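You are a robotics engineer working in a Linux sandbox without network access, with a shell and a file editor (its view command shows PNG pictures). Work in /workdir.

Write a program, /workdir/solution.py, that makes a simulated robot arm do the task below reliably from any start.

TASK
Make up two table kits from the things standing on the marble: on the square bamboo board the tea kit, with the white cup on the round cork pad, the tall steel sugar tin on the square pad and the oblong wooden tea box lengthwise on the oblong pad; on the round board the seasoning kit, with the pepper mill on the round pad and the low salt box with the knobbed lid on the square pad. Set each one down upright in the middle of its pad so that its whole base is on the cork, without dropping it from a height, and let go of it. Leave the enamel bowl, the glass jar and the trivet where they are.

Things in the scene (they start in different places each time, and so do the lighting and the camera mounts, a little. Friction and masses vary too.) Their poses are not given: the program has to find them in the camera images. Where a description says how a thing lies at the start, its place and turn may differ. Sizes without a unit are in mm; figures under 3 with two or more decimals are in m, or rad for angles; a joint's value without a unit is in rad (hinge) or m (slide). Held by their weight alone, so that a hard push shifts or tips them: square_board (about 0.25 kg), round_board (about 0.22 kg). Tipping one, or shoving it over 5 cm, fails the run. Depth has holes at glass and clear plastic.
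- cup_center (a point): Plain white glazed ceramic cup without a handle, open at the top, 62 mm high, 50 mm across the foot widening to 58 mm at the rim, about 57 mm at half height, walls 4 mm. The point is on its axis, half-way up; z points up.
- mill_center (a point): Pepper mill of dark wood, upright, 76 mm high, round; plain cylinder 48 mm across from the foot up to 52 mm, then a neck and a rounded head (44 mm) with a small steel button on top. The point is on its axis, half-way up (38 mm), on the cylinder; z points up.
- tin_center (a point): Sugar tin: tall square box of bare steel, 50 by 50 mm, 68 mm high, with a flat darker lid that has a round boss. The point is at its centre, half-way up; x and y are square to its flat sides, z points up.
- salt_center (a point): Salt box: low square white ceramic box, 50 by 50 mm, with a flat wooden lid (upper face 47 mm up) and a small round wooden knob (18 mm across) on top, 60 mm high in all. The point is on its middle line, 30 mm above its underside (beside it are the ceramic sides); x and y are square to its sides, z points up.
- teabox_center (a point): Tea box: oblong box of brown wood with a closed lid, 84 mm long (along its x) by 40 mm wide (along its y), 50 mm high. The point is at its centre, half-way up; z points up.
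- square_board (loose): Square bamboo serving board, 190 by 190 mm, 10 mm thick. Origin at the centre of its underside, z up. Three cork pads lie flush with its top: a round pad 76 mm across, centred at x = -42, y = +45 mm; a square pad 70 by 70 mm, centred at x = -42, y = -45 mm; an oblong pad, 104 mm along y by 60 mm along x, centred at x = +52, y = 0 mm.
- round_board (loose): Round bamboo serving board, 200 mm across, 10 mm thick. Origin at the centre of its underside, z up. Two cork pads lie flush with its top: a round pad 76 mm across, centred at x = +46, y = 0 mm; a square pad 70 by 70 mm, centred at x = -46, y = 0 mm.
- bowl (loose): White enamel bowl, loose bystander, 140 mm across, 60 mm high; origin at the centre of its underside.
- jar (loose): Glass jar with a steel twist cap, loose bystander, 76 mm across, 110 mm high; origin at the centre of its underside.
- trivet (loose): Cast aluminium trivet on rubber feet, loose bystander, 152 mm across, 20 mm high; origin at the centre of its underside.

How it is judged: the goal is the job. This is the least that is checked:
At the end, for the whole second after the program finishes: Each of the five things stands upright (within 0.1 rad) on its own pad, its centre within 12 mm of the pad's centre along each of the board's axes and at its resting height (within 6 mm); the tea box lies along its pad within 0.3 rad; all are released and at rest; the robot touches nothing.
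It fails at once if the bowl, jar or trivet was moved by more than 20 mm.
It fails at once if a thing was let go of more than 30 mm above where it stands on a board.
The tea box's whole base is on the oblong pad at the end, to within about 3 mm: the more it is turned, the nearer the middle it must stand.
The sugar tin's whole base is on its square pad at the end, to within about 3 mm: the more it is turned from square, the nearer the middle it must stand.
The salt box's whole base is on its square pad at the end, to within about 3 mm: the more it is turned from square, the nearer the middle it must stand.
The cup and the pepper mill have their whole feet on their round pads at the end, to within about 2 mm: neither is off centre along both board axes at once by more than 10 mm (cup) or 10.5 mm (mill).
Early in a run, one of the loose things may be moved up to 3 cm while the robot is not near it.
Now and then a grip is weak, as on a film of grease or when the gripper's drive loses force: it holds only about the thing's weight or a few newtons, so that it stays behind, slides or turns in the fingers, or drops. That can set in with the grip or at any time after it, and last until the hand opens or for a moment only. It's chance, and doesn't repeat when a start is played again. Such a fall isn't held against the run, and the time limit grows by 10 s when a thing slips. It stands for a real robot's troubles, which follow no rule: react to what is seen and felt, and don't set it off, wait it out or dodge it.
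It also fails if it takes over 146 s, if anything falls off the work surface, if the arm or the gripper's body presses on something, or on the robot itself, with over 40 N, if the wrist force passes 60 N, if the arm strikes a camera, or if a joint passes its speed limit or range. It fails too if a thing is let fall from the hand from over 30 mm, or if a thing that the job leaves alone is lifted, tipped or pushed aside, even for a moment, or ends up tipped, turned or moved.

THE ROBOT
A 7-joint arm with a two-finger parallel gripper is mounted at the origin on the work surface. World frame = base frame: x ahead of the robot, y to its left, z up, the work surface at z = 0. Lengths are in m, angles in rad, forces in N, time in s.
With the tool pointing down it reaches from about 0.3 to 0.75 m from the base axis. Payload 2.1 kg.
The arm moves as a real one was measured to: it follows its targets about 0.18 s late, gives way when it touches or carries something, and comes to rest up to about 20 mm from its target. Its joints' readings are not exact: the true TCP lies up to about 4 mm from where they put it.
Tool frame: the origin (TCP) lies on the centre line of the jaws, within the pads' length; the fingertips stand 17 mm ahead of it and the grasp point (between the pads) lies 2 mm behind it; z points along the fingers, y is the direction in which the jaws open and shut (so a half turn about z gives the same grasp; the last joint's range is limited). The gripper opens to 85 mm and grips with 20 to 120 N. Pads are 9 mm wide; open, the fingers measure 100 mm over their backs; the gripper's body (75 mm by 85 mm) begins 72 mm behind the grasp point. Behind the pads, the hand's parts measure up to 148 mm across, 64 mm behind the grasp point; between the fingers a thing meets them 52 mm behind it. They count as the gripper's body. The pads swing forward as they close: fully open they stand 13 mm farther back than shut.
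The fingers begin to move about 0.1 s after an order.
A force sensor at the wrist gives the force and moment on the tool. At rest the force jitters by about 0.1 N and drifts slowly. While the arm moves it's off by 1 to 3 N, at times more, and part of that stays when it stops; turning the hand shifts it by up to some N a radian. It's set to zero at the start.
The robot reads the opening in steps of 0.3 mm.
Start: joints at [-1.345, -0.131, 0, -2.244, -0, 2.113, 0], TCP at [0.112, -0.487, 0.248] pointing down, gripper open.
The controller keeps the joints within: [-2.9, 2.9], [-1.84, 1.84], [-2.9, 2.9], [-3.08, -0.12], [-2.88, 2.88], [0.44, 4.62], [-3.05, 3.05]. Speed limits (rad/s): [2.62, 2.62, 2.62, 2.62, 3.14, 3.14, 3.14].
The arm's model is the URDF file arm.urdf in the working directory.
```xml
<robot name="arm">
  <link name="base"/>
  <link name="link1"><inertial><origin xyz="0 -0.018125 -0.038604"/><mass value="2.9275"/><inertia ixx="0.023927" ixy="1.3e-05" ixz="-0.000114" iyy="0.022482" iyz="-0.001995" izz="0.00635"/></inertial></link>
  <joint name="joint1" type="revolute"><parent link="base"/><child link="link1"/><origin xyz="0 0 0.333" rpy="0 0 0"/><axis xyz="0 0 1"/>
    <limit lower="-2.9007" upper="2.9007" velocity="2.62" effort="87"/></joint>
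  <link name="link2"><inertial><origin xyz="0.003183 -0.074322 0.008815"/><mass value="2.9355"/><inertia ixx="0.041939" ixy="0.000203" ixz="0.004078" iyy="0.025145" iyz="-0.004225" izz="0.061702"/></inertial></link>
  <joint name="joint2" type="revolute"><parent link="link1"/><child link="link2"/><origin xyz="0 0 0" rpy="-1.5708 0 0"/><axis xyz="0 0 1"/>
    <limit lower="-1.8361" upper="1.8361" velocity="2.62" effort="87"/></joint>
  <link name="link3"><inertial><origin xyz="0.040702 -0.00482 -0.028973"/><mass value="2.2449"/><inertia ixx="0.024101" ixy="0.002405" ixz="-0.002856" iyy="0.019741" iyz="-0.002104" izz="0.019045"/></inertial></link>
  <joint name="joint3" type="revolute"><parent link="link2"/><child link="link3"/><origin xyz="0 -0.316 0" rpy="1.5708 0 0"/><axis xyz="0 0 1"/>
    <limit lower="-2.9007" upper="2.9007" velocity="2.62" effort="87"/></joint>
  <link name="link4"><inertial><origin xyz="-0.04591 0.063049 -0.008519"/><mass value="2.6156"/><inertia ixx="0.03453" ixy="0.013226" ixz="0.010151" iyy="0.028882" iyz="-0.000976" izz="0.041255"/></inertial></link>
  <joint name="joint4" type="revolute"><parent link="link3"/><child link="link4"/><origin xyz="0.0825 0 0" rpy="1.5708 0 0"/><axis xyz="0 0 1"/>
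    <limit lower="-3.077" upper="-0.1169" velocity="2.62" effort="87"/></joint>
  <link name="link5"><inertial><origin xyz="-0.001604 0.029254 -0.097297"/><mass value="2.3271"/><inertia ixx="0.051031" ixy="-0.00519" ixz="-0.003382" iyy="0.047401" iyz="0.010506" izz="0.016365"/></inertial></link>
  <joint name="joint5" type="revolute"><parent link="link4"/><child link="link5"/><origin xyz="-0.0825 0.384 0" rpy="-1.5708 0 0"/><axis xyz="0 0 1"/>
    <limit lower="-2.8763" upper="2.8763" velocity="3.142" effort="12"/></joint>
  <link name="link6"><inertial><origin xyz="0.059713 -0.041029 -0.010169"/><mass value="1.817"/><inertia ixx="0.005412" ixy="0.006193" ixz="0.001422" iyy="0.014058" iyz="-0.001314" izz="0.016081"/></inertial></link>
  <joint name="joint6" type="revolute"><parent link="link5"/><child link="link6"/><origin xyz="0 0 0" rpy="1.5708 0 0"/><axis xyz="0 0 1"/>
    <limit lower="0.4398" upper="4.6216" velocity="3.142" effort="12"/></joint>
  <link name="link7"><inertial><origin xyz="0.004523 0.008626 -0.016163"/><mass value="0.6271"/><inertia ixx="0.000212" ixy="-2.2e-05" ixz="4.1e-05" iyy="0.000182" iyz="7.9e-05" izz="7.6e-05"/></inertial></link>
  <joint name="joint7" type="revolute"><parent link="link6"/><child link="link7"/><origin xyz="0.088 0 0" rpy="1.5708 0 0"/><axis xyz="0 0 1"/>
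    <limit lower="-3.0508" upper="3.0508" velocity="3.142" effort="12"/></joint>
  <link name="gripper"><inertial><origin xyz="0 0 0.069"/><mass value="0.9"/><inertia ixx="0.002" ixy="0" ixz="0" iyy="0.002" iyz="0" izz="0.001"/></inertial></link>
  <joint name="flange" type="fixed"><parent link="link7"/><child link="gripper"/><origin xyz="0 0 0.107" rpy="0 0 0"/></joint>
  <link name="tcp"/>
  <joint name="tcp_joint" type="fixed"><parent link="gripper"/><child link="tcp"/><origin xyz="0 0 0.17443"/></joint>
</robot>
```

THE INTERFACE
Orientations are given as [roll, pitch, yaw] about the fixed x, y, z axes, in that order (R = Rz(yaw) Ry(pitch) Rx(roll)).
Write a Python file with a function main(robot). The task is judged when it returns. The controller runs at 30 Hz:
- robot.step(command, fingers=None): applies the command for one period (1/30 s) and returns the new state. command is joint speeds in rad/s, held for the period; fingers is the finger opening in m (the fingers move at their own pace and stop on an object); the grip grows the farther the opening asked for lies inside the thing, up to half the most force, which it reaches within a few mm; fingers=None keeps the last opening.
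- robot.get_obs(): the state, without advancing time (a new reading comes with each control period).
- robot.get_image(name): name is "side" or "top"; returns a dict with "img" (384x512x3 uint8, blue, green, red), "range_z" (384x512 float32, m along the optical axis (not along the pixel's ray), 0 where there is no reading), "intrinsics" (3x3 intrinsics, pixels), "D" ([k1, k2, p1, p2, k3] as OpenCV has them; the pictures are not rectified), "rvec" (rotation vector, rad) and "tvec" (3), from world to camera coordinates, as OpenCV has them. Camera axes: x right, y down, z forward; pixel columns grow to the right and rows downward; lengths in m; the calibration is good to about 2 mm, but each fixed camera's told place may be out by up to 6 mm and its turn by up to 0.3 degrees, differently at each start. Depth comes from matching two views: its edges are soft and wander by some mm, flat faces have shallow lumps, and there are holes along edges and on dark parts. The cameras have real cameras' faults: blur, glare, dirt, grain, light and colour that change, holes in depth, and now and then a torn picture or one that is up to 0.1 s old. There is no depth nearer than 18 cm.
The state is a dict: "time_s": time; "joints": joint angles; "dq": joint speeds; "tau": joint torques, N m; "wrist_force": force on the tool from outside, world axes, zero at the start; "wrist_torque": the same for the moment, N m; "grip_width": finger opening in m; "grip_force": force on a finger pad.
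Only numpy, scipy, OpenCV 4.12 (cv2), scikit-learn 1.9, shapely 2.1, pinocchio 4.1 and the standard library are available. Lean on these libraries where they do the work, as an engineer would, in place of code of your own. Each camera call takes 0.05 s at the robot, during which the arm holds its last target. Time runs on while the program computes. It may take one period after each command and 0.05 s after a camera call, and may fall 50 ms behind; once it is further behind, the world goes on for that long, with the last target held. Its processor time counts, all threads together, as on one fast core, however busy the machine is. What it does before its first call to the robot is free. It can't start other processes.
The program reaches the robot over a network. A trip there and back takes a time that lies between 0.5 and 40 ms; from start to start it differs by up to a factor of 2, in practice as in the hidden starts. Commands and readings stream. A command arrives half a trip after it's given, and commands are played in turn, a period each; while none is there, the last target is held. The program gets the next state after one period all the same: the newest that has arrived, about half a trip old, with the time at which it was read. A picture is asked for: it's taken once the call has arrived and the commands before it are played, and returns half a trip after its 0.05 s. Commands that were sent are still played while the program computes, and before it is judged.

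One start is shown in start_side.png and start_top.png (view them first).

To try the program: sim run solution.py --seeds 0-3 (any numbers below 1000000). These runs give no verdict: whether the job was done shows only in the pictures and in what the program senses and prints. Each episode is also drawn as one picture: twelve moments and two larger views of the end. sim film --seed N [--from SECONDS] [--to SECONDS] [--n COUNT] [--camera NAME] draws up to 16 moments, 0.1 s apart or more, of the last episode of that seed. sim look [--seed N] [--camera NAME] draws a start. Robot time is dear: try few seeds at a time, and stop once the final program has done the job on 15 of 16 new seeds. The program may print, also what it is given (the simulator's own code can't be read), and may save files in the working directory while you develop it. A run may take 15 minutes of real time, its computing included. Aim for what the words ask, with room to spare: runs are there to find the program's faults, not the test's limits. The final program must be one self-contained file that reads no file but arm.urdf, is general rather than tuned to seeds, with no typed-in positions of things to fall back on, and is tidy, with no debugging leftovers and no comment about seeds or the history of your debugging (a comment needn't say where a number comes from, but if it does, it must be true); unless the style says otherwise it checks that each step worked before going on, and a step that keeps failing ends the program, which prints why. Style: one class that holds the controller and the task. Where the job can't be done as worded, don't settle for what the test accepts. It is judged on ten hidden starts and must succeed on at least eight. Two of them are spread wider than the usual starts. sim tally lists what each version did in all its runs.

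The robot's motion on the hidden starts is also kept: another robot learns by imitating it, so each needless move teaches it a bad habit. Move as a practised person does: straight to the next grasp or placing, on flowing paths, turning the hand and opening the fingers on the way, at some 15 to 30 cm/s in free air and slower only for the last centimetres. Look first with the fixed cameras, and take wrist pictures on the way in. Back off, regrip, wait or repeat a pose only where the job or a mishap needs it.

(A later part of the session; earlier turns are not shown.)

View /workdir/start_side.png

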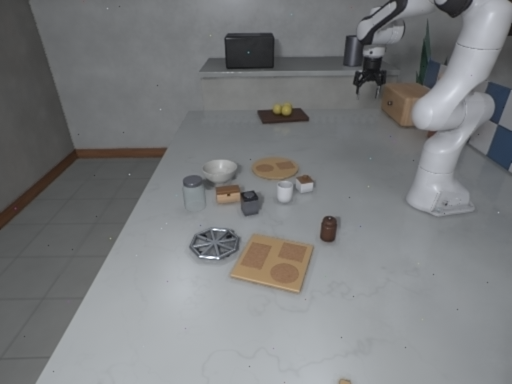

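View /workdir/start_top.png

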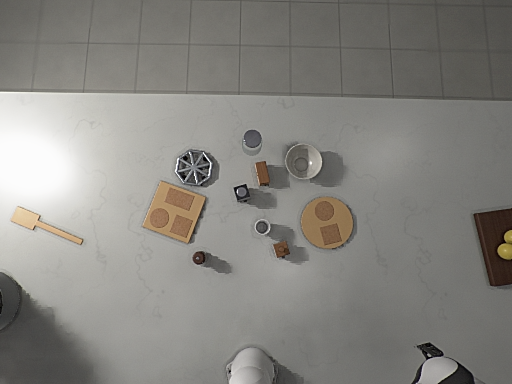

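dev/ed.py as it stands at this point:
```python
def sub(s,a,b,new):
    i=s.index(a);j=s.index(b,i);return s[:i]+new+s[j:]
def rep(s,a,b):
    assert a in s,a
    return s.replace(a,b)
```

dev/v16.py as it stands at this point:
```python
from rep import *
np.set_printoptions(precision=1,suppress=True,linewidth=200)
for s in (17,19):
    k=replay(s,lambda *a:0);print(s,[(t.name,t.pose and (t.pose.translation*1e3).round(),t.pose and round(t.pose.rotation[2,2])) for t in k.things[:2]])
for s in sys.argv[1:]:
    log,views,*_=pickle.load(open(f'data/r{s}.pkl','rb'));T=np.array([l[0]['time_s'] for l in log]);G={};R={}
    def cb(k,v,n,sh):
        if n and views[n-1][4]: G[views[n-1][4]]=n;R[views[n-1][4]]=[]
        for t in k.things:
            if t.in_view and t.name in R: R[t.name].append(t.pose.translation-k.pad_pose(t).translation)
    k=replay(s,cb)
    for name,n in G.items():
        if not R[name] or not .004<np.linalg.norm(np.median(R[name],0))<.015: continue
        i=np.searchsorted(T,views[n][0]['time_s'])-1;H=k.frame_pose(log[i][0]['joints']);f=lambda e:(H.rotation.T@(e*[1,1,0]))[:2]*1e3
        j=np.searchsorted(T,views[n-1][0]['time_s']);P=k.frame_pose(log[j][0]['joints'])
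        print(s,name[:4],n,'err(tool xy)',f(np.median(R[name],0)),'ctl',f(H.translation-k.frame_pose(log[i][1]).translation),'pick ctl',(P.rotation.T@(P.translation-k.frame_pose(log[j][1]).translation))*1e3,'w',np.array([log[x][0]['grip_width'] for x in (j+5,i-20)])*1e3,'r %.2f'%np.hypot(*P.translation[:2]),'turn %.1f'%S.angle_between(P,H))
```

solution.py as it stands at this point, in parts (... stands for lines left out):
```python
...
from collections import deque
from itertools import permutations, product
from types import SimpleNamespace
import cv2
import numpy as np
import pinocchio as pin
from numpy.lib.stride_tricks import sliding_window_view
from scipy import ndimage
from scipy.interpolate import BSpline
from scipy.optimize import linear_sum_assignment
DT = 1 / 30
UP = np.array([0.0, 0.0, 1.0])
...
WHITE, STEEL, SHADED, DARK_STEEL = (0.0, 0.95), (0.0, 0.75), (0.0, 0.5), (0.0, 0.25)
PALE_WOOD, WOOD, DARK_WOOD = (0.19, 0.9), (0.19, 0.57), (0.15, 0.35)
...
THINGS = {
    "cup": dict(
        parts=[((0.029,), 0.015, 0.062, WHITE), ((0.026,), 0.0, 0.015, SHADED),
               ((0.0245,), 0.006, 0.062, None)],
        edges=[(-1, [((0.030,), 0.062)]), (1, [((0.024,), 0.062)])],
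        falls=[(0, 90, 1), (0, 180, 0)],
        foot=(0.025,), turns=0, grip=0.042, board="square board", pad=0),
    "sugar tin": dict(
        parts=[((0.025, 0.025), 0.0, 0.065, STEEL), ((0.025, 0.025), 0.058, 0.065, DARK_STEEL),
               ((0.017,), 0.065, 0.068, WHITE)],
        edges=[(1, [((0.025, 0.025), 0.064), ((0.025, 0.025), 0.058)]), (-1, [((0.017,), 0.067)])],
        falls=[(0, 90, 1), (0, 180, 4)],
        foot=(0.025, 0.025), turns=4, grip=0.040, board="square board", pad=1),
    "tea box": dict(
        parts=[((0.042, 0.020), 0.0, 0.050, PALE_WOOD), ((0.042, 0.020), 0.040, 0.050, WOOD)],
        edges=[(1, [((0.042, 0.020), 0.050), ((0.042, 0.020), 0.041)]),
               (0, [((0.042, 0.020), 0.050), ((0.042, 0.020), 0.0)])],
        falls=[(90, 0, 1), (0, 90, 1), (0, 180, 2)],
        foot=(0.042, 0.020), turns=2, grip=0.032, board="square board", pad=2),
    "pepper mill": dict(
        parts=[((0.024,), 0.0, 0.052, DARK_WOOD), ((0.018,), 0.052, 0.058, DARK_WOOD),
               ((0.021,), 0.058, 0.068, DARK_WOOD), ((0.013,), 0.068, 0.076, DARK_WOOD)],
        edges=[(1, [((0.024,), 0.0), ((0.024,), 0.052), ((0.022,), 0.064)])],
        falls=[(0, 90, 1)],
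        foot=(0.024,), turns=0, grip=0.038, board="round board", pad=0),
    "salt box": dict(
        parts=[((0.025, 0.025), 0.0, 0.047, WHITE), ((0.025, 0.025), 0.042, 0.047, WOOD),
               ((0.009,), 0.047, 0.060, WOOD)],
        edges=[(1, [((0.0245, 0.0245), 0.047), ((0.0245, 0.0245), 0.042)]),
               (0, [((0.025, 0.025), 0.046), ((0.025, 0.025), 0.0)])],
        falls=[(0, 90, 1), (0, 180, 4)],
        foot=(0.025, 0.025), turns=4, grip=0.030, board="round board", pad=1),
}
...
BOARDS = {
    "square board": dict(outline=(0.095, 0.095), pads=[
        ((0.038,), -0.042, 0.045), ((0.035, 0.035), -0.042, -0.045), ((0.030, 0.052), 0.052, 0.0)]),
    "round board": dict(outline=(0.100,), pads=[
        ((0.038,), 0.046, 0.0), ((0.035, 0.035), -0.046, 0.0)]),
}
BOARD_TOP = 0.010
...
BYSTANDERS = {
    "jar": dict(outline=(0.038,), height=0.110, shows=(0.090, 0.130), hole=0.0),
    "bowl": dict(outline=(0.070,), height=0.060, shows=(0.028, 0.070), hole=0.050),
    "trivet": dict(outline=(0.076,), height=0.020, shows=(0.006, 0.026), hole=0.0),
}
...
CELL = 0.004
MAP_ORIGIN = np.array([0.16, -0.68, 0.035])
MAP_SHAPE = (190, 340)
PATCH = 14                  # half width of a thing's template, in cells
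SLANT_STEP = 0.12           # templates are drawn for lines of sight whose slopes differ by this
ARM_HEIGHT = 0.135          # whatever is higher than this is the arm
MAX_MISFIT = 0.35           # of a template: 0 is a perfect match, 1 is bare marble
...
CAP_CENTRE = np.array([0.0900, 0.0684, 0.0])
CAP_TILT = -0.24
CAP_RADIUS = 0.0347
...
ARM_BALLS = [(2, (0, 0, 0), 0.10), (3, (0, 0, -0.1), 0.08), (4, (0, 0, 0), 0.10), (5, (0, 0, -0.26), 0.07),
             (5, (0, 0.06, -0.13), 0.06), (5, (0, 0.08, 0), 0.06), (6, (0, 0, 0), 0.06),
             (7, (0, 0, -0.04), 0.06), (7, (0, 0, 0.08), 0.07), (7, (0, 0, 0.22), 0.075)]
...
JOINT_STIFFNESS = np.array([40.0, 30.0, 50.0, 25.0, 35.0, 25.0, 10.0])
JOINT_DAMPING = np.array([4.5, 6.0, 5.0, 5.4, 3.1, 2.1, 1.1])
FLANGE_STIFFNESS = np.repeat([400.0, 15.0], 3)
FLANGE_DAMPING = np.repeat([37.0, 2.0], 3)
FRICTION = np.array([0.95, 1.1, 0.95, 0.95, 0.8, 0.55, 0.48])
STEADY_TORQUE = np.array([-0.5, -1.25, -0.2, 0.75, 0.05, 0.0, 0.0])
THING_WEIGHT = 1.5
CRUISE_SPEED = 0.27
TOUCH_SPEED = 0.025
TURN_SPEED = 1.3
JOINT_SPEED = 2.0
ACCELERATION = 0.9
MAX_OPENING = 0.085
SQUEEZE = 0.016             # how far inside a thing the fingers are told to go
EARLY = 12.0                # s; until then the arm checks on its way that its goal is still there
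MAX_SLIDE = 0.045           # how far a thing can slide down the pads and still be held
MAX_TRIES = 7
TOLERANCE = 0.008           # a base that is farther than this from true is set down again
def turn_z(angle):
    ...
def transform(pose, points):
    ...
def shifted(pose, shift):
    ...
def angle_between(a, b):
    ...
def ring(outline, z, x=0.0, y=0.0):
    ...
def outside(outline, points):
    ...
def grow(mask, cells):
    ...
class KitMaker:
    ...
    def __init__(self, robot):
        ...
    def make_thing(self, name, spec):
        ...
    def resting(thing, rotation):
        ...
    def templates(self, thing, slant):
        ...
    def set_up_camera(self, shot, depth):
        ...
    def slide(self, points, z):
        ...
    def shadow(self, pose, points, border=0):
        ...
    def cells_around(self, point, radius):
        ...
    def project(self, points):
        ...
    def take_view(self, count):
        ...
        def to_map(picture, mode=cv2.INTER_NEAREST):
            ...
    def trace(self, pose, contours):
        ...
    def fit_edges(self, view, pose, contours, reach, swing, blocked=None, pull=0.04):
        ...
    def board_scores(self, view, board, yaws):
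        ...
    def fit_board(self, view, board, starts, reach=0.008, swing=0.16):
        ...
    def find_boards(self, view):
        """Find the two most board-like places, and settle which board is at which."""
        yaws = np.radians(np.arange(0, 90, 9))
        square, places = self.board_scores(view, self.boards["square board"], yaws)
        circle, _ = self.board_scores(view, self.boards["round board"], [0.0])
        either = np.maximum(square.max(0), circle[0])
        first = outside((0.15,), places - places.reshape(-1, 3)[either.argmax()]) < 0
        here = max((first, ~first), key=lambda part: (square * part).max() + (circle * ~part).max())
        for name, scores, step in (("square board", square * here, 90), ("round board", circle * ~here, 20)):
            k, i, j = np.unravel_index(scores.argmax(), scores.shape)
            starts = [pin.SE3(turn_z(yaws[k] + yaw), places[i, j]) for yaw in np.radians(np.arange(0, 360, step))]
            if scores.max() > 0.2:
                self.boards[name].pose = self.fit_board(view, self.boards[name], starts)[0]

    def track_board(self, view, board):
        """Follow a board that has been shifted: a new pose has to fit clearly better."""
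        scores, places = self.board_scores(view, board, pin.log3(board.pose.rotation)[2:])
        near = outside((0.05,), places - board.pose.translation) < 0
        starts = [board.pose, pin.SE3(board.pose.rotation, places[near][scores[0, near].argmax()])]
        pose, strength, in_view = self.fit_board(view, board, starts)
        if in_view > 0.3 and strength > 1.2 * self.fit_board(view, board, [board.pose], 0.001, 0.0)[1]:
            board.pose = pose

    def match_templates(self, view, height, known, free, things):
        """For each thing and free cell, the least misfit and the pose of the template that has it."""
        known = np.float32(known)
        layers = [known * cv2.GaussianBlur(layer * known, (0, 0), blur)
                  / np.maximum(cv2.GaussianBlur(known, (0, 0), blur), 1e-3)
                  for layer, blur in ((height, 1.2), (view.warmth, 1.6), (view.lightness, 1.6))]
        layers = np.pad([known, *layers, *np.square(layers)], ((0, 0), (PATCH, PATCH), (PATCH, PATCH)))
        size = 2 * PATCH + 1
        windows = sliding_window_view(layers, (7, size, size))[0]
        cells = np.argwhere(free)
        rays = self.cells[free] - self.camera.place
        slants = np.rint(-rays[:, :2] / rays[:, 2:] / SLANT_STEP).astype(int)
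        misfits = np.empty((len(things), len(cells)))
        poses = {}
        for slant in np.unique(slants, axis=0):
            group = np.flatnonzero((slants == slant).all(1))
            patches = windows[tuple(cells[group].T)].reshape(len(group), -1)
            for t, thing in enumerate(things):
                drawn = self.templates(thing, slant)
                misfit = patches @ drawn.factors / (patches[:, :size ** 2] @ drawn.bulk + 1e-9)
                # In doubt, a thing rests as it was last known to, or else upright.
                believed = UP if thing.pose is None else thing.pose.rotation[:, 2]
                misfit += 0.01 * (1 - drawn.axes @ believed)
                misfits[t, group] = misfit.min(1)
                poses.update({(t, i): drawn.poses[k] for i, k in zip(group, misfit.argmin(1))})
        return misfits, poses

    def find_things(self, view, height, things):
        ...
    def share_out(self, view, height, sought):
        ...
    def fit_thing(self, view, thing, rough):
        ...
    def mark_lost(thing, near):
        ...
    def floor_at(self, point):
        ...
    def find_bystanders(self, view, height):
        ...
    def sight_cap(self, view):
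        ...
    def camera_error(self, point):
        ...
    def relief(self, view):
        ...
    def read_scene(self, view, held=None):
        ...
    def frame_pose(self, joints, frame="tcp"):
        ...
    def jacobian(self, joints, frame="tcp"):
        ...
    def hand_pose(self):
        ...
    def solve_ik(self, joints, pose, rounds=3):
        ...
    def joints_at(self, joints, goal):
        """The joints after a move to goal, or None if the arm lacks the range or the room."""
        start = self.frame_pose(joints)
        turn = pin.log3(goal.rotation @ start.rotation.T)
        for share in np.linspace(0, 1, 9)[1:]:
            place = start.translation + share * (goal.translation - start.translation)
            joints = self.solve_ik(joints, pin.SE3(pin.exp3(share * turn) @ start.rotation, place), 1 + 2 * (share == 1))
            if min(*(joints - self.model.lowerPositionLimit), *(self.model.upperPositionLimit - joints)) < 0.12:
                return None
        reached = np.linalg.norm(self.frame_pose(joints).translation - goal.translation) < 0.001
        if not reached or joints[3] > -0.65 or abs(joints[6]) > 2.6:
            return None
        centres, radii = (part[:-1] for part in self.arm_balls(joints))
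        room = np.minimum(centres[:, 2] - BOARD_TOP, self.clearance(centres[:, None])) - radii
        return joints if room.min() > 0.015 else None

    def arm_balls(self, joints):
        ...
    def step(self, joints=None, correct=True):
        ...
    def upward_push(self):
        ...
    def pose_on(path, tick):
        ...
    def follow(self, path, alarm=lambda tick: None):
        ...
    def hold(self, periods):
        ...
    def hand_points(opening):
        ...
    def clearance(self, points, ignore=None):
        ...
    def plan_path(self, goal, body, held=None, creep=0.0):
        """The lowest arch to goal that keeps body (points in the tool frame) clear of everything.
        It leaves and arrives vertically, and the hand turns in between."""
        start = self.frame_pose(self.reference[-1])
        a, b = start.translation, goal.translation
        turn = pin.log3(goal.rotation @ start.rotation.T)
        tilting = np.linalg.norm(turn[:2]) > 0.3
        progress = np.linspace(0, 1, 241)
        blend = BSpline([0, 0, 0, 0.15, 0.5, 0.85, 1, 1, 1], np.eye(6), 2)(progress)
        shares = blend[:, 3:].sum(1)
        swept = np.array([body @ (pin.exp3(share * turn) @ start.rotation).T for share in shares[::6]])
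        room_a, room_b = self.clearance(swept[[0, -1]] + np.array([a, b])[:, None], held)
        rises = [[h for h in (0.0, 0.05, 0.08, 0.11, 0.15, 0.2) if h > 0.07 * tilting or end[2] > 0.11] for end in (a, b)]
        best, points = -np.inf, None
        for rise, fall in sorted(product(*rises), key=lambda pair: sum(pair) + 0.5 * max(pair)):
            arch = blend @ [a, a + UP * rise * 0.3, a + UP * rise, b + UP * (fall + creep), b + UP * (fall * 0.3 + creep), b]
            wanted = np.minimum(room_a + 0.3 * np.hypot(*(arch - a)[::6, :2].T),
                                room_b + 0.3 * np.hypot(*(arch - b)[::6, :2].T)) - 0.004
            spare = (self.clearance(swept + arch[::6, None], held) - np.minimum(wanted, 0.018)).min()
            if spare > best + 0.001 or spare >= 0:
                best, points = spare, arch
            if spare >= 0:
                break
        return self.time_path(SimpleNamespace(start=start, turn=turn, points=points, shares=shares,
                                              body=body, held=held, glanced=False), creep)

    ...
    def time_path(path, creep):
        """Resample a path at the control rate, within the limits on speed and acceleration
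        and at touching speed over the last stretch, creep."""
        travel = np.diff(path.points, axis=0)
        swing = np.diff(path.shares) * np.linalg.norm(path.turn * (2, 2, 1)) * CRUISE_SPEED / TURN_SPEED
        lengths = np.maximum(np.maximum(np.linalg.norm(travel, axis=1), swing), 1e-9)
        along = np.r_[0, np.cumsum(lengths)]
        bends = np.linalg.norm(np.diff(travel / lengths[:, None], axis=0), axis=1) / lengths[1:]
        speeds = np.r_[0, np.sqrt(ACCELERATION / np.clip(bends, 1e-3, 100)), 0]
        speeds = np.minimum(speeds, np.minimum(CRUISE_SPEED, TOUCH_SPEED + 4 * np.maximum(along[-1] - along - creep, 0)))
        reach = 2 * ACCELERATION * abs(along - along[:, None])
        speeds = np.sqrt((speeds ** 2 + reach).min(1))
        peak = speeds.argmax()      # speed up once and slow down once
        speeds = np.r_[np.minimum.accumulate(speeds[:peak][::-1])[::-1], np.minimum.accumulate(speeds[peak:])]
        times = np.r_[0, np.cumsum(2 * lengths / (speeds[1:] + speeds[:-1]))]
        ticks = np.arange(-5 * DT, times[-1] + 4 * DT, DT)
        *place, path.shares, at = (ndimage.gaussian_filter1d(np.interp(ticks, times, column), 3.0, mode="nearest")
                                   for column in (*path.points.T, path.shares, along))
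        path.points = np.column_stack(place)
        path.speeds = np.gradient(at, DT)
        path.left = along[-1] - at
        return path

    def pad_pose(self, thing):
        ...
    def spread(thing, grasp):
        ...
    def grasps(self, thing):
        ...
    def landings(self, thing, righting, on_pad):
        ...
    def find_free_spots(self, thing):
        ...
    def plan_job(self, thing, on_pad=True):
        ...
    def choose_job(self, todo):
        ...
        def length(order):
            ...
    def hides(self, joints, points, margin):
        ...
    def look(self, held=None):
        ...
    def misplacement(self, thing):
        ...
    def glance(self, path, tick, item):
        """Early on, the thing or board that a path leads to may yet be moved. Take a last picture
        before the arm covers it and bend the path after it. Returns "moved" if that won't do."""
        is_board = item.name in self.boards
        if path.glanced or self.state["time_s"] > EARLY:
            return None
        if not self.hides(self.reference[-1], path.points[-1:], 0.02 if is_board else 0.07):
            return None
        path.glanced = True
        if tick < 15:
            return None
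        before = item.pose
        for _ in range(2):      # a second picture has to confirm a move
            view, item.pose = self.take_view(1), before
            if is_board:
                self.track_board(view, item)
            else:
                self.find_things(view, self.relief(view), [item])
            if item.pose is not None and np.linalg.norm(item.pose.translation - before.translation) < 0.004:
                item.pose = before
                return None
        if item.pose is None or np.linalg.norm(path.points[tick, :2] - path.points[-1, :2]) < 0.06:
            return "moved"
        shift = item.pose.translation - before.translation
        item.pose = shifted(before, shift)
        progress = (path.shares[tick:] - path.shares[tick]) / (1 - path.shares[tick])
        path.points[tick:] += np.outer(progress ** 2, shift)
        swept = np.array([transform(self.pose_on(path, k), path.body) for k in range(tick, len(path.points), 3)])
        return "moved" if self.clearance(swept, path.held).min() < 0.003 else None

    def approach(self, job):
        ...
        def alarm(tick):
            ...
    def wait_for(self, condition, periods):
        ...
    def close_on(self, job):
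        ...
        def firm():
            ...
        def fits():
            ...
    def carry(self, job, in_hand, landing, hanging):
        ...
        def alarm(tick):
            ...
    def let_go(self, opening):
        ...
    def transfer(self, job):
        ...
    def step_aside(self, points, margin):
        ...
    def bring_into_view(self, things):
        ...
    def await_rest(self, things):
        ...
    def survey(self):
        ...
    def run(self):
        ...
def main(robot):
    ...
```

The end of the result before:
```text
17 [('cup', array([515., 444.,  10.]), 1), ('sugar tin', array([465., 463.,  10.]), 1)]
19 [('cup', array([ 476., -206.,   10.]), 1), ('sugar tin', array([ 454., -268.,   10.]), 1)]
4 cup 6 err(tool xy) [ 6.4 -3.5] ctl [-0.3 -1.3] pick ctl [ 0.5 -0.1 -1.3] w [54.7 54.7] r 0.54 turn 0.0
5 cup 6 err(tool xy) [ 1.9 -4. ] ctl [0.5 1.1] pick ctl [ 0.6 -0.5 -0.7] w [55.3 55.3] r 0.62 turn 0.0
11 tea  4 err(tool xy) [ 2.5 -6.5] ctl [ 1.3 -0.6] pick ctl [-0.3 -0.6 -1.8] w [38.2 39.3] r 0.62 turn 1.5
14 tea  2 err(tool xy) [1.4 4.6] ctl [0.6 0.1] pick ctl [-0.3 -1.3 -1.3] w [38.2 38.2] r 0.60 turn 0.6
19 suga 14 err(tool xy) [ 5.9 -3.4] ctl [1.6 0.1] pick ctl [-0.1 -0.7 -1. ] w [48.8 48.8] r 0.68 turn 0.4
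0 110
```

```bash
cd /workdir; awk 'length>118{print FILENAME": "FNR": "length}' solution.py; wc -l solution.py; sed -n '18,30p;62,116p;148,200p' solution.py; sed -n '/def take_view/,/fitting poses/p;/def share_out/,/def floor_at/p' solution.py
```

```bash
cd /workdir; sed -n '/def spread/,/def grasps/p;/def landings/,/def choose_job/p;/def transfer/,$p' solution.py
```

```text
solution.py: 601: 121
solution.py: 710: 122
solution.py: 713: 125
solution.py: 734: 121
solution.py: 885: 121
1105 solution.py

DT = 1 / 30
UP = np.array([0.0, 0.0, 1.0])

# Colours as (warmth, lightness), both relative to the marble.
WHITE, STEEL, SHADED, DARK_STEEL = (0.0, 0.95), (0.0, 0.75), (0.0, 0.5), (0.0, 0.25)
PALE_WOOD, WOOD, DARK_WOOD = (0.19, 0.9), (0.19, 0.57), (0.15, 0.35)

# An outline is (radius,) or (half length, half width). A thing's origin is the centre of its
# base. parts: (outline, bottom, top, colour), the body first; no colour makes a hollow.
# edges: what shows from above: (1 if darker inside, -1 if lighter, else 0; rings), where the
# edge is the hull of the rings, each an (outline, height).
# falls: the other ways it can come to rest, as (roll, pitch, symmetry about the vertical).
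        falls=[(0, 90, 1), (0, 180, 4)],
        foot=(0.025, 0.025), turns=4, grip=0.030, board="round board", pad=1),
}
# pads: (outline, x, y)
BOARDS = {
    "square board": dict(outline=(0.095, 0.095), pads=[
        ((0.038,), -0.042, 0.045), ((0.035, 0.035), -0.042, -0.045), ((0.030, 0.052), 0.052, 0.0)]),
    "round board": dict(outline=(0.100,), pads=[
        ((0.038,), 0.046, 0.0), ((0.035, 0.035), -0.046, 0.0)]),
}
BOARD_TOP = 0.010
# shows: the heights that depth reads on it, from the radius "hole" outwards.
BYSTANDERS = {
    "jar": dict(outline=(0.038,), height=0.110, shows=(0.090, 0.130), hole=0.0),
    "bowl": dict(outline=(0.070,), height=0.060, shows=(0.028, 0.070), hole=0.050),
    "trivet": dict(outline=(0.076,), height=0.020, shows=(0.006, 0.026), hole=0.0),
}

# The map: the picture as it falls on a level grid, half-way up the things, over the arm's reach.
CELL = 0.004
MAP_ORIGIN = np.array([0.16, -0.68, 0.035])
MAP_SHAPE = (190, 340)
PATCH = 14                  # half width of a thing's template, in cells
SLANT_STEP = 0.12           # templates are drawn for lines of sight whose slopes differ by this
ARM_HEIGHT = 0.135          # whatever is higher than this is the arm
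MAX_MISFIT = 0.35           # of a template: 0 is a perfect match, 1 is bare marble

# The wrist's dark cap in the frame of link 6, fitted to pictures of the arm.
CAP_CENTRE = np.array([0.0900, 0.0684, 0.0])
CAP_TILT = -0.24
CAP_RADIUS = 0.0347

# Balls that cover the arm, the hand last: (link, centre, radius).
ARM_BALLS = [(2, (0, 0, 0), 0.10), (3, (0, 0, -0.1), 0.08), (4, (0, 0, 0), 0.10), (5, (0, 0, -0.26), 0.07),
             (5, (0, 0.06, -0.13), 0.06), (5, (0, 0.08, 0), 0.06), (6, (0, 0, 0), 0.06),
             (7, (0, 0, -0.04), 0.06), (7, (0, 0, 0.08), 0.07), (7, (0, 0, 0.22), 0.075)]

# The arm follows its targets through springs and dampers, in the joints and at the flange,
# against dry friction and small steady torques. Fitted to its recorded motion.
JOINT_STIFFNESS = np.array([40.0, 30.0, 50.0, 25.0, 35.0, 25.0, 10.0])
JOINT_DAMPING = np.array([4.5, 6.0, 5.0, 5.4, 3.1, 2.1, 1.1])
FLANGE_STIFFNESS = np.repeat([400.0, 15.0], 3)
FLANGE_DAMPING = np.repeat([37.0, 2.0], 3)
FRICTION = np.array([0.95, 1.1, 0.95, 0.95, 0.8, 0.55, 0.48])
STEADY_TORQUE = np.array([-0.5, -1.25, -0.2, 0.75, 0.05, 0.0, 0.0])
THING_WEIGHT = 1.5

CRUISE_SPEED = 0.27
TOUCH_SPEED = 0.025
TURN_SPEED = 1.3
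JOINT_SPEED = 2.0
ACCELERATION = 0.9
MAX_OPENING = 0.085
SQUEEZE = 0.016             # how far inside a thing the fingers are told to go
EARLY = 12.0                # s; until then the arm checks on its way that its goal is still there
def outside(outline, points):
    """How far points lie outside an outline, seen along z; negative inside."""
    if len(outline) == 1:
        return np.hypot(points[..., 0], points[..., 1]) - outline[0]
    return np.maximum(abs(points[..., 0]) - outline[0], abs(points[..., 1]) - outline[1])


def grow(mask, cells):
    disc = cv2.getStructuringElement(cv2.MORPH_ELLIPSE, (2 * cells + 1,) * 2)
    return cv2.dilate(mask.astype(np.uint8), disc) > 0


class KitMaker:
    """The controller and the task. Poses of things and boards are kept as the camera sees
    them; camera_error() gives the shift from there to where the arm's readings put them."""

    def __init__(self, robot):
        cv2.setNumThreads(1)
        self.robot = robot
        self.model = pin.buildModelFromUrdf("arm.urdf")
        self.data = self.model.createData()

        self.cells = np.dstack([*np.indices(MAP_SHAPE), np.zeros(MAP_SHAPE)]) * CELL + MAP_ORIGIN
        self.boards = {name: SimpleNamespace(name=name, pose=None, **spec) for name, spec in BOARDS.items()}
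        self.bystanders = [SimpleNamespace(name=name, pose=None, **spec) for name, spec in BYSTANDERS.items()]
        self.things = [self.make_thing(name, spec) for name, spec in THINGS.items()]
        self.camera = None
        self.cap_sightings = []

        self.state = robot.get_obs()
        joints = np.array(self.state["joints"])
        self.home = self.frame_pose(joints)
        self.target = joints.copy()
        self.reference = deque([joints] * 5, maxlen=5)
        self.lead = np.zeros(7)
        self.trim = np.zeros(7)
        self.opening = MAX_OPENING
        self.forces = deque([self.state["wrist_force"][2]] * 18, maxlen=18)

    # ------------------------------------------------------------------ models of the things

    def make_thing(self, name, spec):
        thing = SimpleNamespace(name=name, pose=None, last_place=None, seen=False, in_view=False,
                                upset=False, tries=0, drawn={}, **spec)
        solids = [part for part in thing.parts if part[3]]
        thing.outline = thing.parts[0][0]
        thing.height = max(part[2] for part in solids)
        thing.centre = UP * (thing.parts[0][2] if thing.turns else thing.height) / 2
        thing.hull = np.vstack([ring(outline, z) for outline, *ends, _ in solids
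                                for z in ends if len(outline) == len(thing.outline)])
        thing.contours = [(sign, np.vstack([ring(*r) for r in rings])) for sign, rings in thing.edges]
        voxels = np.moveaxis(np.mgrid[-0.045:0.045:72j, -0.032:0.032:52j, -0.002:0.08:66j], 0, -1)
        labels = np.zeros(voxels.shape[:3], int)
    def take_view(self, count):
        """Merge some pictures into one, and lay that out as a map of height and colour."""
        shots = [self.robot.get_image("top") for _ in range(count)]
        images = np.array([shot["img"] for shot in shots])
        image = images.sum(0, dtype=np.float32)
        # Leaving out each pixel's extremes gets rid of a torn picture.
        image = (image - images.min(0) - images.max(0)) / (count - 2) if count > 2 else image / count
        depths = np.array([shot["range_z"] for shot in shots])
        depth = depths.sum(0) / np.maximum((depths > 0).sum(0, dtype=np.float32), 1)
        if self.camera is None:
            self.set_up_camera(shots[0], depth)

        def to_map(picture, mode=cv2.INTER_NEAREST):
            return cv2.remap(np.float32(picture), self.camera.map_pixels, None, mode)

        heights = (self.camera.descent * depth + np.float32(self.camera.place[2])) * (depth > 0)
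        arm = heights > ARM_HEIGHT
        hand = self.project(transform(self.hand_pose(), self.hand_points(self.state["grip_width"])))
        arm = grow(cv2.fillConvexPoly(np.uint8(arm), cv2.convexHull(np.int32(hand)), 1), 3)
        known = to_map((depth > 0) & ~arm) > 0
        height = to_map(heights) * known
        bgr = cv2.split(to_map(image, cv2.INTER_LINEAR))
        marble = known & (abs(height) < 0.005)
        blue, green, red = (channel / np.median(channel[marble][::7]) for channel in bgr)
        grey = (blue + green + red) / 3
        ambient = cv2.blur(grey * marble + 1e-3, (61, 61)) / cv2.blur(np.float32(marble) + 1e-3, (61, 61))
        opponents = np.array([[0.33, 0.33, 0.33], [-0.8, 0.0, 0.8], [0.6, -1.2, 0.6]])
        return SimpleNamespace(
            image=cv2.transform(np.sqrt(image + 10), opponents), arm=arm, raised=grow((heights > 0.026) | arm, 2),
            known=known, hidden=grow(~grow(known, 4), 4), height=height,
            warmth=(red - blue) / (3 * grey + 0.1), lightness=np.minimum(grey / ambient, 1.1))

    # ------------------------------------------------------------------------ fitting poses
    def share_out(self, view, height, sought):
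        """Share out the best-matching places among the things sought."""
        taken = np.zeros(MAP_SHAPE, bool)
        for other in self.things:
            if other.pose is not None and all(other is not thing for thing in sought):
                taken |= self.shadow(other.pose, other.hull, 2)
        ranges = [~taken if thing.pose is None else self.cells_around(thing.pose.act(thing.centre), 0.042)
                  for thing in sought]
        free = (cv2.blur(height * ~taken, (15, 15)) > 0.010) & ~grow(view.hidden | taken, 2) & np.any(ranges, axis=0)
        places = self.cells[free]
        misfits, poses = self.match_templates(view, height, view.known & ~taken, free, sought)
        for misfit, within in zip(misfits, ranges):
            misfit[~within[free]] = 1.0

        sites, best = [], misfits.min(0, initial=1.0)
        while best.min(initial=1.0) < MAX_MISFIT:
            distance = outside((0.0,), places - places[best.argmin()])
            sites.append(np.where((distance < 0.02) & (best < MAX_MISFIT), misfits, 1.0))
            best[distance < 0.04] = 1.0
        costs = np.reshape([site.min(1) for site in sites], (len(sites), len(sought)))
        for site, t in zip(*linear_sum_assignment(np.minimum(costs, MAX_MISFIT))):
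            if costs[site, t] < MAX_MISFIT:
                misfit = sites[site][t]
                place = np.average(places, axis=0, weights=np.exp(-misfit / 0.015))
                foot = self.slide(place, MAP_ORIGIN[2] + self.floor_at(place)) - UP * MAP_ORIGIN[2]
                self.fit_thing(view, sought[t], shifted(poses[t, misfit.argmin()], foot))
        for thing in sought:
            if thing.pose is not None and not thing.in_view:
                self.mark_lost(thing, thing.pose.translation)

    def fit_thing(self, view, thing, rough):
        standing = rough.rotation[2, 2] > 0.9
        contours = thing.contours if standing else [(0, thing.hull)]
        swing = {0: 0.0, 2: 0.2, 4: 0.5}[thing.turns] if standing else 0.3
        # Depth counts for more where edges mislead: beside a pad's edge, and on a fallen thing.
        pull = 0.06 if standing and not self.floor_at(rough.translation) else 0.6
        if standing and thing.pose is not None and thing.pose.rotation[2, 2] > 0.9:
            # Where depth bears out the pose so far, start half-way between the two.
            shift = thing.pose.translation - rough.translation
            turns = thing.turns or 1
            twist = np.angle(np.exp(1j * turns * pin.log3(thing.pose.rotation @ rough.rotation.T)[2])) / turns
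            if np.linalg.norm(shift) < 0.006 and abs(twist) < 0.15:
                rough = pin.SE3(turn_z(twist / 2) @ rough.rotation, rough.translation + shift / 2)
        pose = self.fit_edges(view, rough, contours, 0.008, swing, view.arm, pull)[0]
        expected = thing.pose is not None and np.linalg.norm(pose.translation - thing.pose.translation) < 0.01
        if expected or not view.hidden[self.shadow(pose, thing.hull, 2)].any():
            thing.pose, thing.seen, thing.in_view = pose, True, True

    @staticmethod
    def mark_lost(thing, near):
        thing.last_place = np.array([near[0], near[1], 0.0])
        thing.pose, thing.seen, thing.upset = None, False, True

    def floor_at(self, point):
```

```text
    def spread(thing, grasp):
        """The thing's width between the jaws."""
        extent = transform(grasp.inverse() * thing.pose, thing.hull)[:, 1]
        return np.ptp(extent)

    def grasps(self, thing):
    def landings(self, thing, righting, on_pad):
        """Poses to set the thing down in: on its pad, or else on the marble near where it is."""
        if on_pad:
            count = thing.turns or 12
            if (righting @ thing.pose.rotation)[2, 2] > 0.9:
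                pad = self.pad_pose(thing)
                first = pad.rotation if thing.turns else righting @ thing.pose.rotation
                return [pin.SE3(turn_z(2 * np.pi * k / count) @ first, pad.translation) for k in range(count)]
            return []
        rest = self.resting(thing, righting @ thing.pose.rotation)
        return [pin.SE3(turn_z(yaw), spot) * rest for spot in thing.free_spots for yaw in np.arange(8) * np.pi / 4]

    def find_free_spots(self, thing):
        """The roomiest places on the marble that are near the thing and within easy reach."""
        spots = self.cells[::6, ::6].reshape(-1, 3) * (1, 1, 0)
        spots = spots[abs(outside((0.48,), spots)) < 0.12]
        room = self.clearance((spots + UP * 0.015)[:, None], thing)
        for board in self.boards.values():
            room[outside(board.outline, transform(board.pose.inverse(), spots)) < 0.05] = -1
        merit = np.minimum(room, 0.12) - 0.2 * outside((0.0,), spots - thing.pose.translation)
        return spots[np.argsort(-merit)[:2]]

    def plan_job(self, thing, on_pad=True):
        """Choose how to pick a thing up and set it down: with room for the fingers, little
        turning, and within reach. None if there is no way."""
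        joints = self.reference[-1]
        start = self.frame_pose(joints)
        if not on_pad:
            thing.free_spots = self.find_free_spots(thing)
        options = []
        for (grasp, righting), play in product(self.grasps(thing), (0.030, 0.016)):
            width = self.spread(thing, grasp)
            opening = min(width + play, MAX_OPENING)
            hand = self.hand_points(opening)
            grasp_room = self.clearance(transform(grasp, hand), thing)
            landings = self.landings(thing, righting, on_pad)
            if grasp_room < 0.002 or not landings:
                continue
            grip = thing.pose.inverse() * grasp
            body = np.vstack([transform(grip, hand), thing.hull[::2]])
            rooms = self.clearance(np.array([transform(landing, body) for landing in landings]), thing)
            for landing, room in zip(landings, rooms):
                cost = angle_between(start, grasp) + 1.3 * angle_between(grasp, landing * grip)
                cost += 250 * (max(0, 0.014 - grasp_room) + max(0, 0.010 - room)) - 100 * play
                cost += 4 * np.hypot(*grasp.rotation[:2, 2]) * (thing.pose.rotation[2, 2] > 0.9)
                cost += 20 * (np.allclose(righting, np.eye(3)) and not on_pad)
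                if room > 0.002:
                    options.append(SimpleNamespace(thing=thing, grasp=grasp, landing=landing, release=landing * grip,
                                                   width=width, opening=opening, on_pad=on_pad, cost=cost))
        pickings = {}
        for job in sorted(options, key=lambda option: option.cost):
            if id(job.grasp) not in pickings:
                pickings[id(job.grasp)] = self.joints_at(joints, job.grasp)
            picking = pickings[id(job.grasp)]
            if picking is not None and self.joints_at(picking, job.release) is not None:
                return job
        return None

    def choose_job(self, todo):
    def transfer(self, job):
        """Do one job. After a mishap the thing counts as lost, to be looked for again."""
        thing = job.thing
        thing.tries += 1
        if thing.tries > MAX_TRIES:
            raise RuntimeError(f"the {thing.name} is not on its pad after {MAX_TRIES} tries")
        on_pad = self.pad_pose(thing).inverse() * job.landing
        outcome = self.approach(job)
        if outcome == "moved":
            return
        in_hand = None if outcome else self.close_on(job)
        if in_hand is None:
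            outcome = outcome or "not gripped"
        blocks = 0
        while outcome in (None, "moved", "blocked"):
            blocks += outcome == "blocked"
            if blocks > 2:
                raise RuntimeError(f"there is nowhere to put the {thing.name} down")
            if blocks == 2:
                job.landing, job.on_pad = thing.pose, False
            landing = self.pad_pose(thing) * on_pad if job.on_pad else job.landing
            outcome = self.carry(job, in_hand, landing, MAX_SLIDE if blocks else 0.0)
        if outcome == "down":
            thing.pose, thing.seen = landing, False
            self.let_go(job.opening)
        else:
            print(f"{thing.name}: {outcome}")
            self.mark_lost(thing, self.hand_pose().translation)
            self.let_go(job.opening)
            if thing.seen:      # but it may have been in mid-fall
                self.mark_lost(thing, thing.pose.translation)
                self.look()
                self.await_rest([thing])

    def step_aside(self, points, margin):
        """Make the shortest move that gives the camera a view of some points, and look."""
        joints = self.reference[-1]
        start = self.frame_pose(joints)
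        heading = np.arctan2(start.rotation[0, 1], -start.rotation[1, 1])
        places = self.cells[::10, ::10].reshape(-1, 3) * (1, 1, 0) + UP * 0.15
        places = places[abs(outside((0.48,), places)) < 0.17]
        goal = self.home
        for place in places[np.argsort(outside((0.0,), places - start.translation))]:
            if outside((0.06 + margin,), np.array(points) - place).min() > 0:
                pose = pin.SE3(pin.rpy.rpyToMatrix(np.pi, 0, heading), place)
                there = self.joints_at(joints, pose)
                if there is not None and not self.hides(there, points, margin):
                    goal = pose
                    break
        self.follow(self.plan_path(goal, self.hand_points(self.opening)))
        self.hold(3)
        self.look()

    def bring_into_view(self, things):
        for margin in (0.07 + 0.04 * any(thing.pose is None for thing in things), 0.16, 0.35, 0.35):
            missing = [thing for thing in things if not thing.seen]
            if missing:
                self.step_aside([thing.last_place if thing.pose is None else thing.pose.translation
                                 for thing in missing], margin)
        missing = [thing.name for thing in things if not thing.seen]
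        if missing:
            raise RuntimeError("cannot find the " + ", ".join(missing))

    def await_rest(self, things):
        """Watch things that fell until they have stopped tumbling and rolling."""
        for _ in range(25):
            before = [(thing, thing.pose.act(thing.centre)) for thing in things if thing.pose is not None]
            self.look()
            if all(thing.pose is None or np.linalg.norm(thing.pose.act(thing.centre) - was) < 0.003
                   for thing, was in before):
                return

    def survey(self):
        for _ in range(4):
            view = self.take_view(4)
            self.find_boards(view)
            if all(board.pose is not None for board in self.boards.values()):
                self.read_scene(view)
            missing = [item.name for item in [*self.boards.values(), *self.things] if item.pose is None]
            if not missing:
                return
        raise RuntimeError("cannot find the " + ", ".join(missing))

    def run(self):
        """Go on until every thing has been seen standing in the middle of its pad."""
        self.survey()
        stuck = False
        while True:
            todo = [thing for thing in self.things if thing.pose is None or self.misplacement(thing) > TOLERANCE]
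            unsure = [thing for thing in todo if not thing.seen]
            if unsure:
                self.bring_into_view(unsure)
                self.await_rest(unsure)
            elif todo:
                job = self.choose_job(todo)
                if job:
                    self.transfer(job)
                elif stuck:
                    raise RuntimeError("no room or no reach for the " + ", ".join(thing.name for thing in todo))
                else:
                    self.step_aside([thing.pose.translation for thing in todo], 0.1)
                stuck = job is None
            elif all(thing.seen for thing in self.things):
                return
            else:
                self.bring_into_view(self.things)


def main(robot):
    try:
        KitMaker(robot).run()
        print("Both kits are made up.")
    except RuntimeError as reason:
        print(f"Stopped: {reason}.")
```

```bash
cd /workdir; python3 - <<'E'
import sys,re;sys.path.insert(0,'dev')
from ed import *
s=open('solution.py').read()
s=rep(s,"""        for thing in sought:
            if thing.pose is not None and not thing.in_view:
                self.mark_lost(thing, thing.pose.translation)
""","")
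s=rep(s,"def outside(outline, points):",'''def span(vectors):
    """Lengths as seen from above."""
    return np.hypot(vectors[..., 0], vectors[..., 1])


def outside(outline, points):''')
s=rep(s,"return np.hypot(points[..., 0], points[..., 1]) - outline[0]","return span(points) - outline[0]")
s=s.replace("outside((0.0,), ","span(")
s=rep(s,"outside((0.48,), spots)","span(spots) - EASY_REACH");s=rep(s,"outside((0.48,), places)","span(places) - EASY_REACH")
s=rep(s,"outside((0.06 + margin,), np.array(points) - place).min() > 0","span(np.array(points) - place).min() > 0.06 + margin")
s=rep(s,"outside((0.15,), places - places.reshape(-1, 3)[either.argmax()]) < 0","span(places - places.reshape(-1, 3)[either.argmax()]) < 0.15")
s=rep(s,"outside((0.05,), places - board.pose.translation) < 0","span(places - board.pose.translation) < 0.05")
s=sub(s,"            wanted = np.minimum(","            spare =","            wanted = np.minimum(room_a + 0.3 * span(arch - a), room_b + 0.3 * span(arch - b))[::6] - 0.004\n")
s=rep(s,"MAX_OPENING = 0.085\n","EASY_REACH = 0.48           # from the base axis; here the hand can lean every way\nMAX_OPENING = 0.085\n")
s=sub(s,"EARLY = 12.0","\n","EARLY = 10.0                # s; what was last seen before then may have been moved since")
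s=rep(s,'self.state["time_s"] > EARLY',"item.seen_at > EARLY")
s=rep(s,"            thing.pose, thing.seen, thing.in_view = pose, True, True\n","            thing.pose, thing.seen, thing.in_view = pose, True, True\n            thing.seen_at = self.state[\"time_s\"]\n")
s=sub(s,"        if in_view > 0.3 and strength","    def match_templates","""        if in_view > 0.3:
            board.seen_at = self.state["time_s"]
            if strength > 1.2 * self.fit_board(view, board, [board.pose], 0.001, 0.0)[1]:
                board.pose = pose

""")
s=rep(s,"pose=None, **spec) for name, spec in BOARDS.items()}","pose=None, seen_at=0.0, **spec)\n                       for name, spec in BOARDS.items()}")
s=rep(s,"""        thing = SimpleNamespace(name=name, pose=None, last_place=None, seen=False, in_view=False,""",'''        """seen: its pose comes from a picture; in_view: from the latest; upset: it may have fallen over."""
        thing = SimpleNamespace(name=name, pose=None, last_place=None, seen=False, seen_at=0.0, in_view=False,''')
s=sub(s,"    @staticmethod\n    def spread","    def grasps","")
s=rep(s,"self.spread(thing, grasp)","np.ptp(transform(grasp.inverse() * thing.pose, thing.hull)[:, 1])")
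s=sub(s,"    def landings","    def find_free_spots",'''    def landings(self, thing, righting, spots):
        """Poses to set the thing down in: at some spots on the marble or, without any, on its pad."""
        rotation = righting @ thing.pose.rotation
        if spots is not None:
            rest = self.resting(thing, rotation)
            return [pin.SE3(turn_z(k * np.pi / 4), spot) * rest for spot in spots for k in range(8)]
        if rotation[2, 2] < 0.9:
            return []
        pad, count = self.pad_pose(thing), thing.turns or 12
        first = pad.rotation if thing.turns else rotation
        return [pin.SE3(turn_z(2 * np.pi * k / count) @ first, pad.translation) for k in range(count)]

''')
s=rep(s,"        if not on_pad:\n            thing.free_spots = self.find_free_spots(thing)\n","        spots = None if on_pad else self.find_free_spots(thing)\n")
s=rep(s,"self.landings(thing, righting, on_pad)","self.landings(thing, righting, spots)");s=rep(s,"on_pad=True)","on_pad)")
s=sub(s,"    def bring_into_view","        missing = [thing.name for thing in things if not",'''    def bring_into_view(self, things):
        """Look for things, moving the arm farther off for as long as it may be hiding them."""
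        first = 0.11 if any(thing.pose is None for thing in things) else 0.07
        for margin in (first, 0.0, 0.16, 0.35, 0.0):
            places = [thing.last_place if thing.pose is None else thing.pose.translation
                      for thing in things if not thing.seen]
            if not places:
                return
            if self.hides(self.reference[-1], places, margin):
                self.step_aside(places, margin)
            else:
                self.look()
''')
s=rep(s,"""self.things):
                return
            else:""","""self.things):
                print("Both kits are made up. Off true by, in mm:",
                      ", ".join(f"{thing.name} {self.misplacement(thing) * 1e3:.0f}" for thing in self.things))
                return
            else:""")
s=rep(s,'        print("Both kits are made up.")\n',"")
s=rep(s,"        on_pad = self.pad_pose(thing).inverse() * job.landing\n","        if thing.tries > 1:\n            print(f\"{thing.name}: try {thing.tries}\")\n        from_pad = self.pad_pose(thing).inverse() * job.landing\n")
s=rep(s,"self.pad_pose(thing) * on_pad","self.pad_pose(thing) * from_pad")
s=rep(s,"            joints = self.solve_ik(joints, pin.SE3(pin.exp3(share * turn) @ start.rotation, place), 1 + 2 * (share == 1))","            pose = pin.SE3(pin.exp3(share * turn) @ start.rotation, place)\n            joints = self.solve_ik(joints, pose, rounds=3 if share == 1 else 1)")
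s=rep(s,"or end[2] > 0.11] for end in (a, b)]","or end[2] > 0.11]\n                 for end in (a, b)]")
s=rep(s,"a + UP * rise, b + UP","a + UP * rise,\n                            b + UP")
s=rep(s,"        speeds = np.minimum(speeds, np.minimum(CRUISE_SPEED, TOUCH_SPEED + 4 * np.maximum(along[-1] - along - creep, 0)))","        speeds = np.minimum(speeds, np.clip(TOUCH_SPEED + 4 * (along[-1] - along - creep), TOUCH_SPEED, CRUISE_SPEED))")
open('solution.py','w').write(s)
E
awk 'length>120{print FNR": "$0}' solution.py; python3 dev/dry.py 0 | tail -1 && python3 dev/v16.py && sim run solution.py --seeds 100-107
```

```text
888:         return outside(thing.foot, transform(pose, ring(thing.foot, 0.0))).max() if pose.rotation[2, 2] > 0.9 else np.inf
Both kits are made up. Off true by, in mm: cup 0, sugar tin 0, tea box 0, pepper mill 0, salt box 0
17 [('cup', array([515., 444.,  10.]), 1), ('sugar tin', array([465., 463.,  10.]), 1)]
19 [('cup', array([ 476., -206.,   10.]), 1), ('sugar tin', array([ 454., -268.,   10.]), 1)]
seed 100: ran (35.84 s, 0.61 s of it while the program computed)
  peaks (forces smoothed over 0.04 s; joint_speed as a share of its limit): {'wrist_N': 10.42, 'joint_speed': 0.43}
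  printed:
    Both kits are made up. Off true by, in mm: cup 3, sugar tin 2, tea box 1, pepper mill 3, salt box 5
seed 101: ran (35.4 s, 0.65 s of it while the program computed)
  peaks (forces smoothed over 0.04 s; joint_speed as a share of its limit): {'wrist_N': 12.56, 'joint_speed': 0.61}
  printed:
    Both kits are made up. Off true by, in mm: cup 5, sugar tin 4, tea box 6, pepper mill 1, salt box 2
seed 102: ran (37.05 s, 0.69 s of it while the program computed)
  peaks (forces smoothed over 0.04 s; joint_speed as a share of its limit): {'wrist_N': 8.99, 'joint_speed': 0.51}
  printed:
    Both kits are made up. Off true by, in mm: cup 2, sugar tin 1, tea box 5, pepper mill 4, salt box 3
seed 103: ran (37.2 s, 0.64 s of it while the program computed)
  peaks (forces smoothed over 0.04 s; joint_speed as a share of its limit): {'wrist_N': 9.02, 'joint_speed': 0.41}
  printed:
    Both kits are made up. Off true by, in mm: cup 4, sugar tin 5, tea box 3, pepper mill 1, salt box 2
seed 104: ran (34.43 s, 0.64 s of it while the program computed)
  peaks (forces smoothed over 0.04 s; joint_speed as a share of its limit): {'wrist_N': 8.82, 'joint_speed': 0.46}
  printed:
    Both kits are made up. Off true by, in mm: cup 3, sugar tin 2, tea box 7, pepper mill 3, salt box 7
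seed 105: ran (37.73 s, 0.71 s of it while the program computed)
  peaks (forces smoothed over 0.04 s; joint_speed as a share of its limit): {'wrist_N': 11.03, 'joint_speed': 0.46}
  printed:
    Both kits are made up. Off true by, in mm: cup 2, sugar tin 1, tea box 4, pepper mill 2, salt box 3
seed 106: ran (36.45 s, 0.53 s of it while the program computed)
  peaks (forces smoothed over 0.04 s; joint_speed as a share of its limit): {'wrist_N': 10.1, 'joint_speed': 0.56}
  printed:
    Both kits are made up. Off true by, in mm: cup 3, sugar tin 3, tea box 7, pepper mill 2, salt box 2
seed 107: ran (36.3 s, 0.58 s of it while the program computed)
  peaks (forces smoothed over 0.04 s; joint_speed as a share of its limit): {'wrist_N': 10.41, 'joint_speed': 0.43}
  printed:
    Both kits are made up. Off true by, in mm: cup 1, sugar tin 1, tea box 3, pepper mill 1, salt box 6
seed 100 drawn, picture: /workdir/pics/film_54_100.png
seed 101 drawn, picture: /workdir/pics/film_54_101.png
seed 102 drawn, picture: /workdir/pics/film_54_102.png
seed 103 drawn, picture: /workdir/pics/film_54_103.png
seed 104 drawn, picture: /workdir/pics/film_54_104.png
seed 105 drawn, picture: /workdir/pics/film_54_105.png
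seed 106 drawn, picture: /workdir/pics/film_54_106.png
seed 107 drawn, picture: /workdir/pics/film_54_107.png
8 run
```

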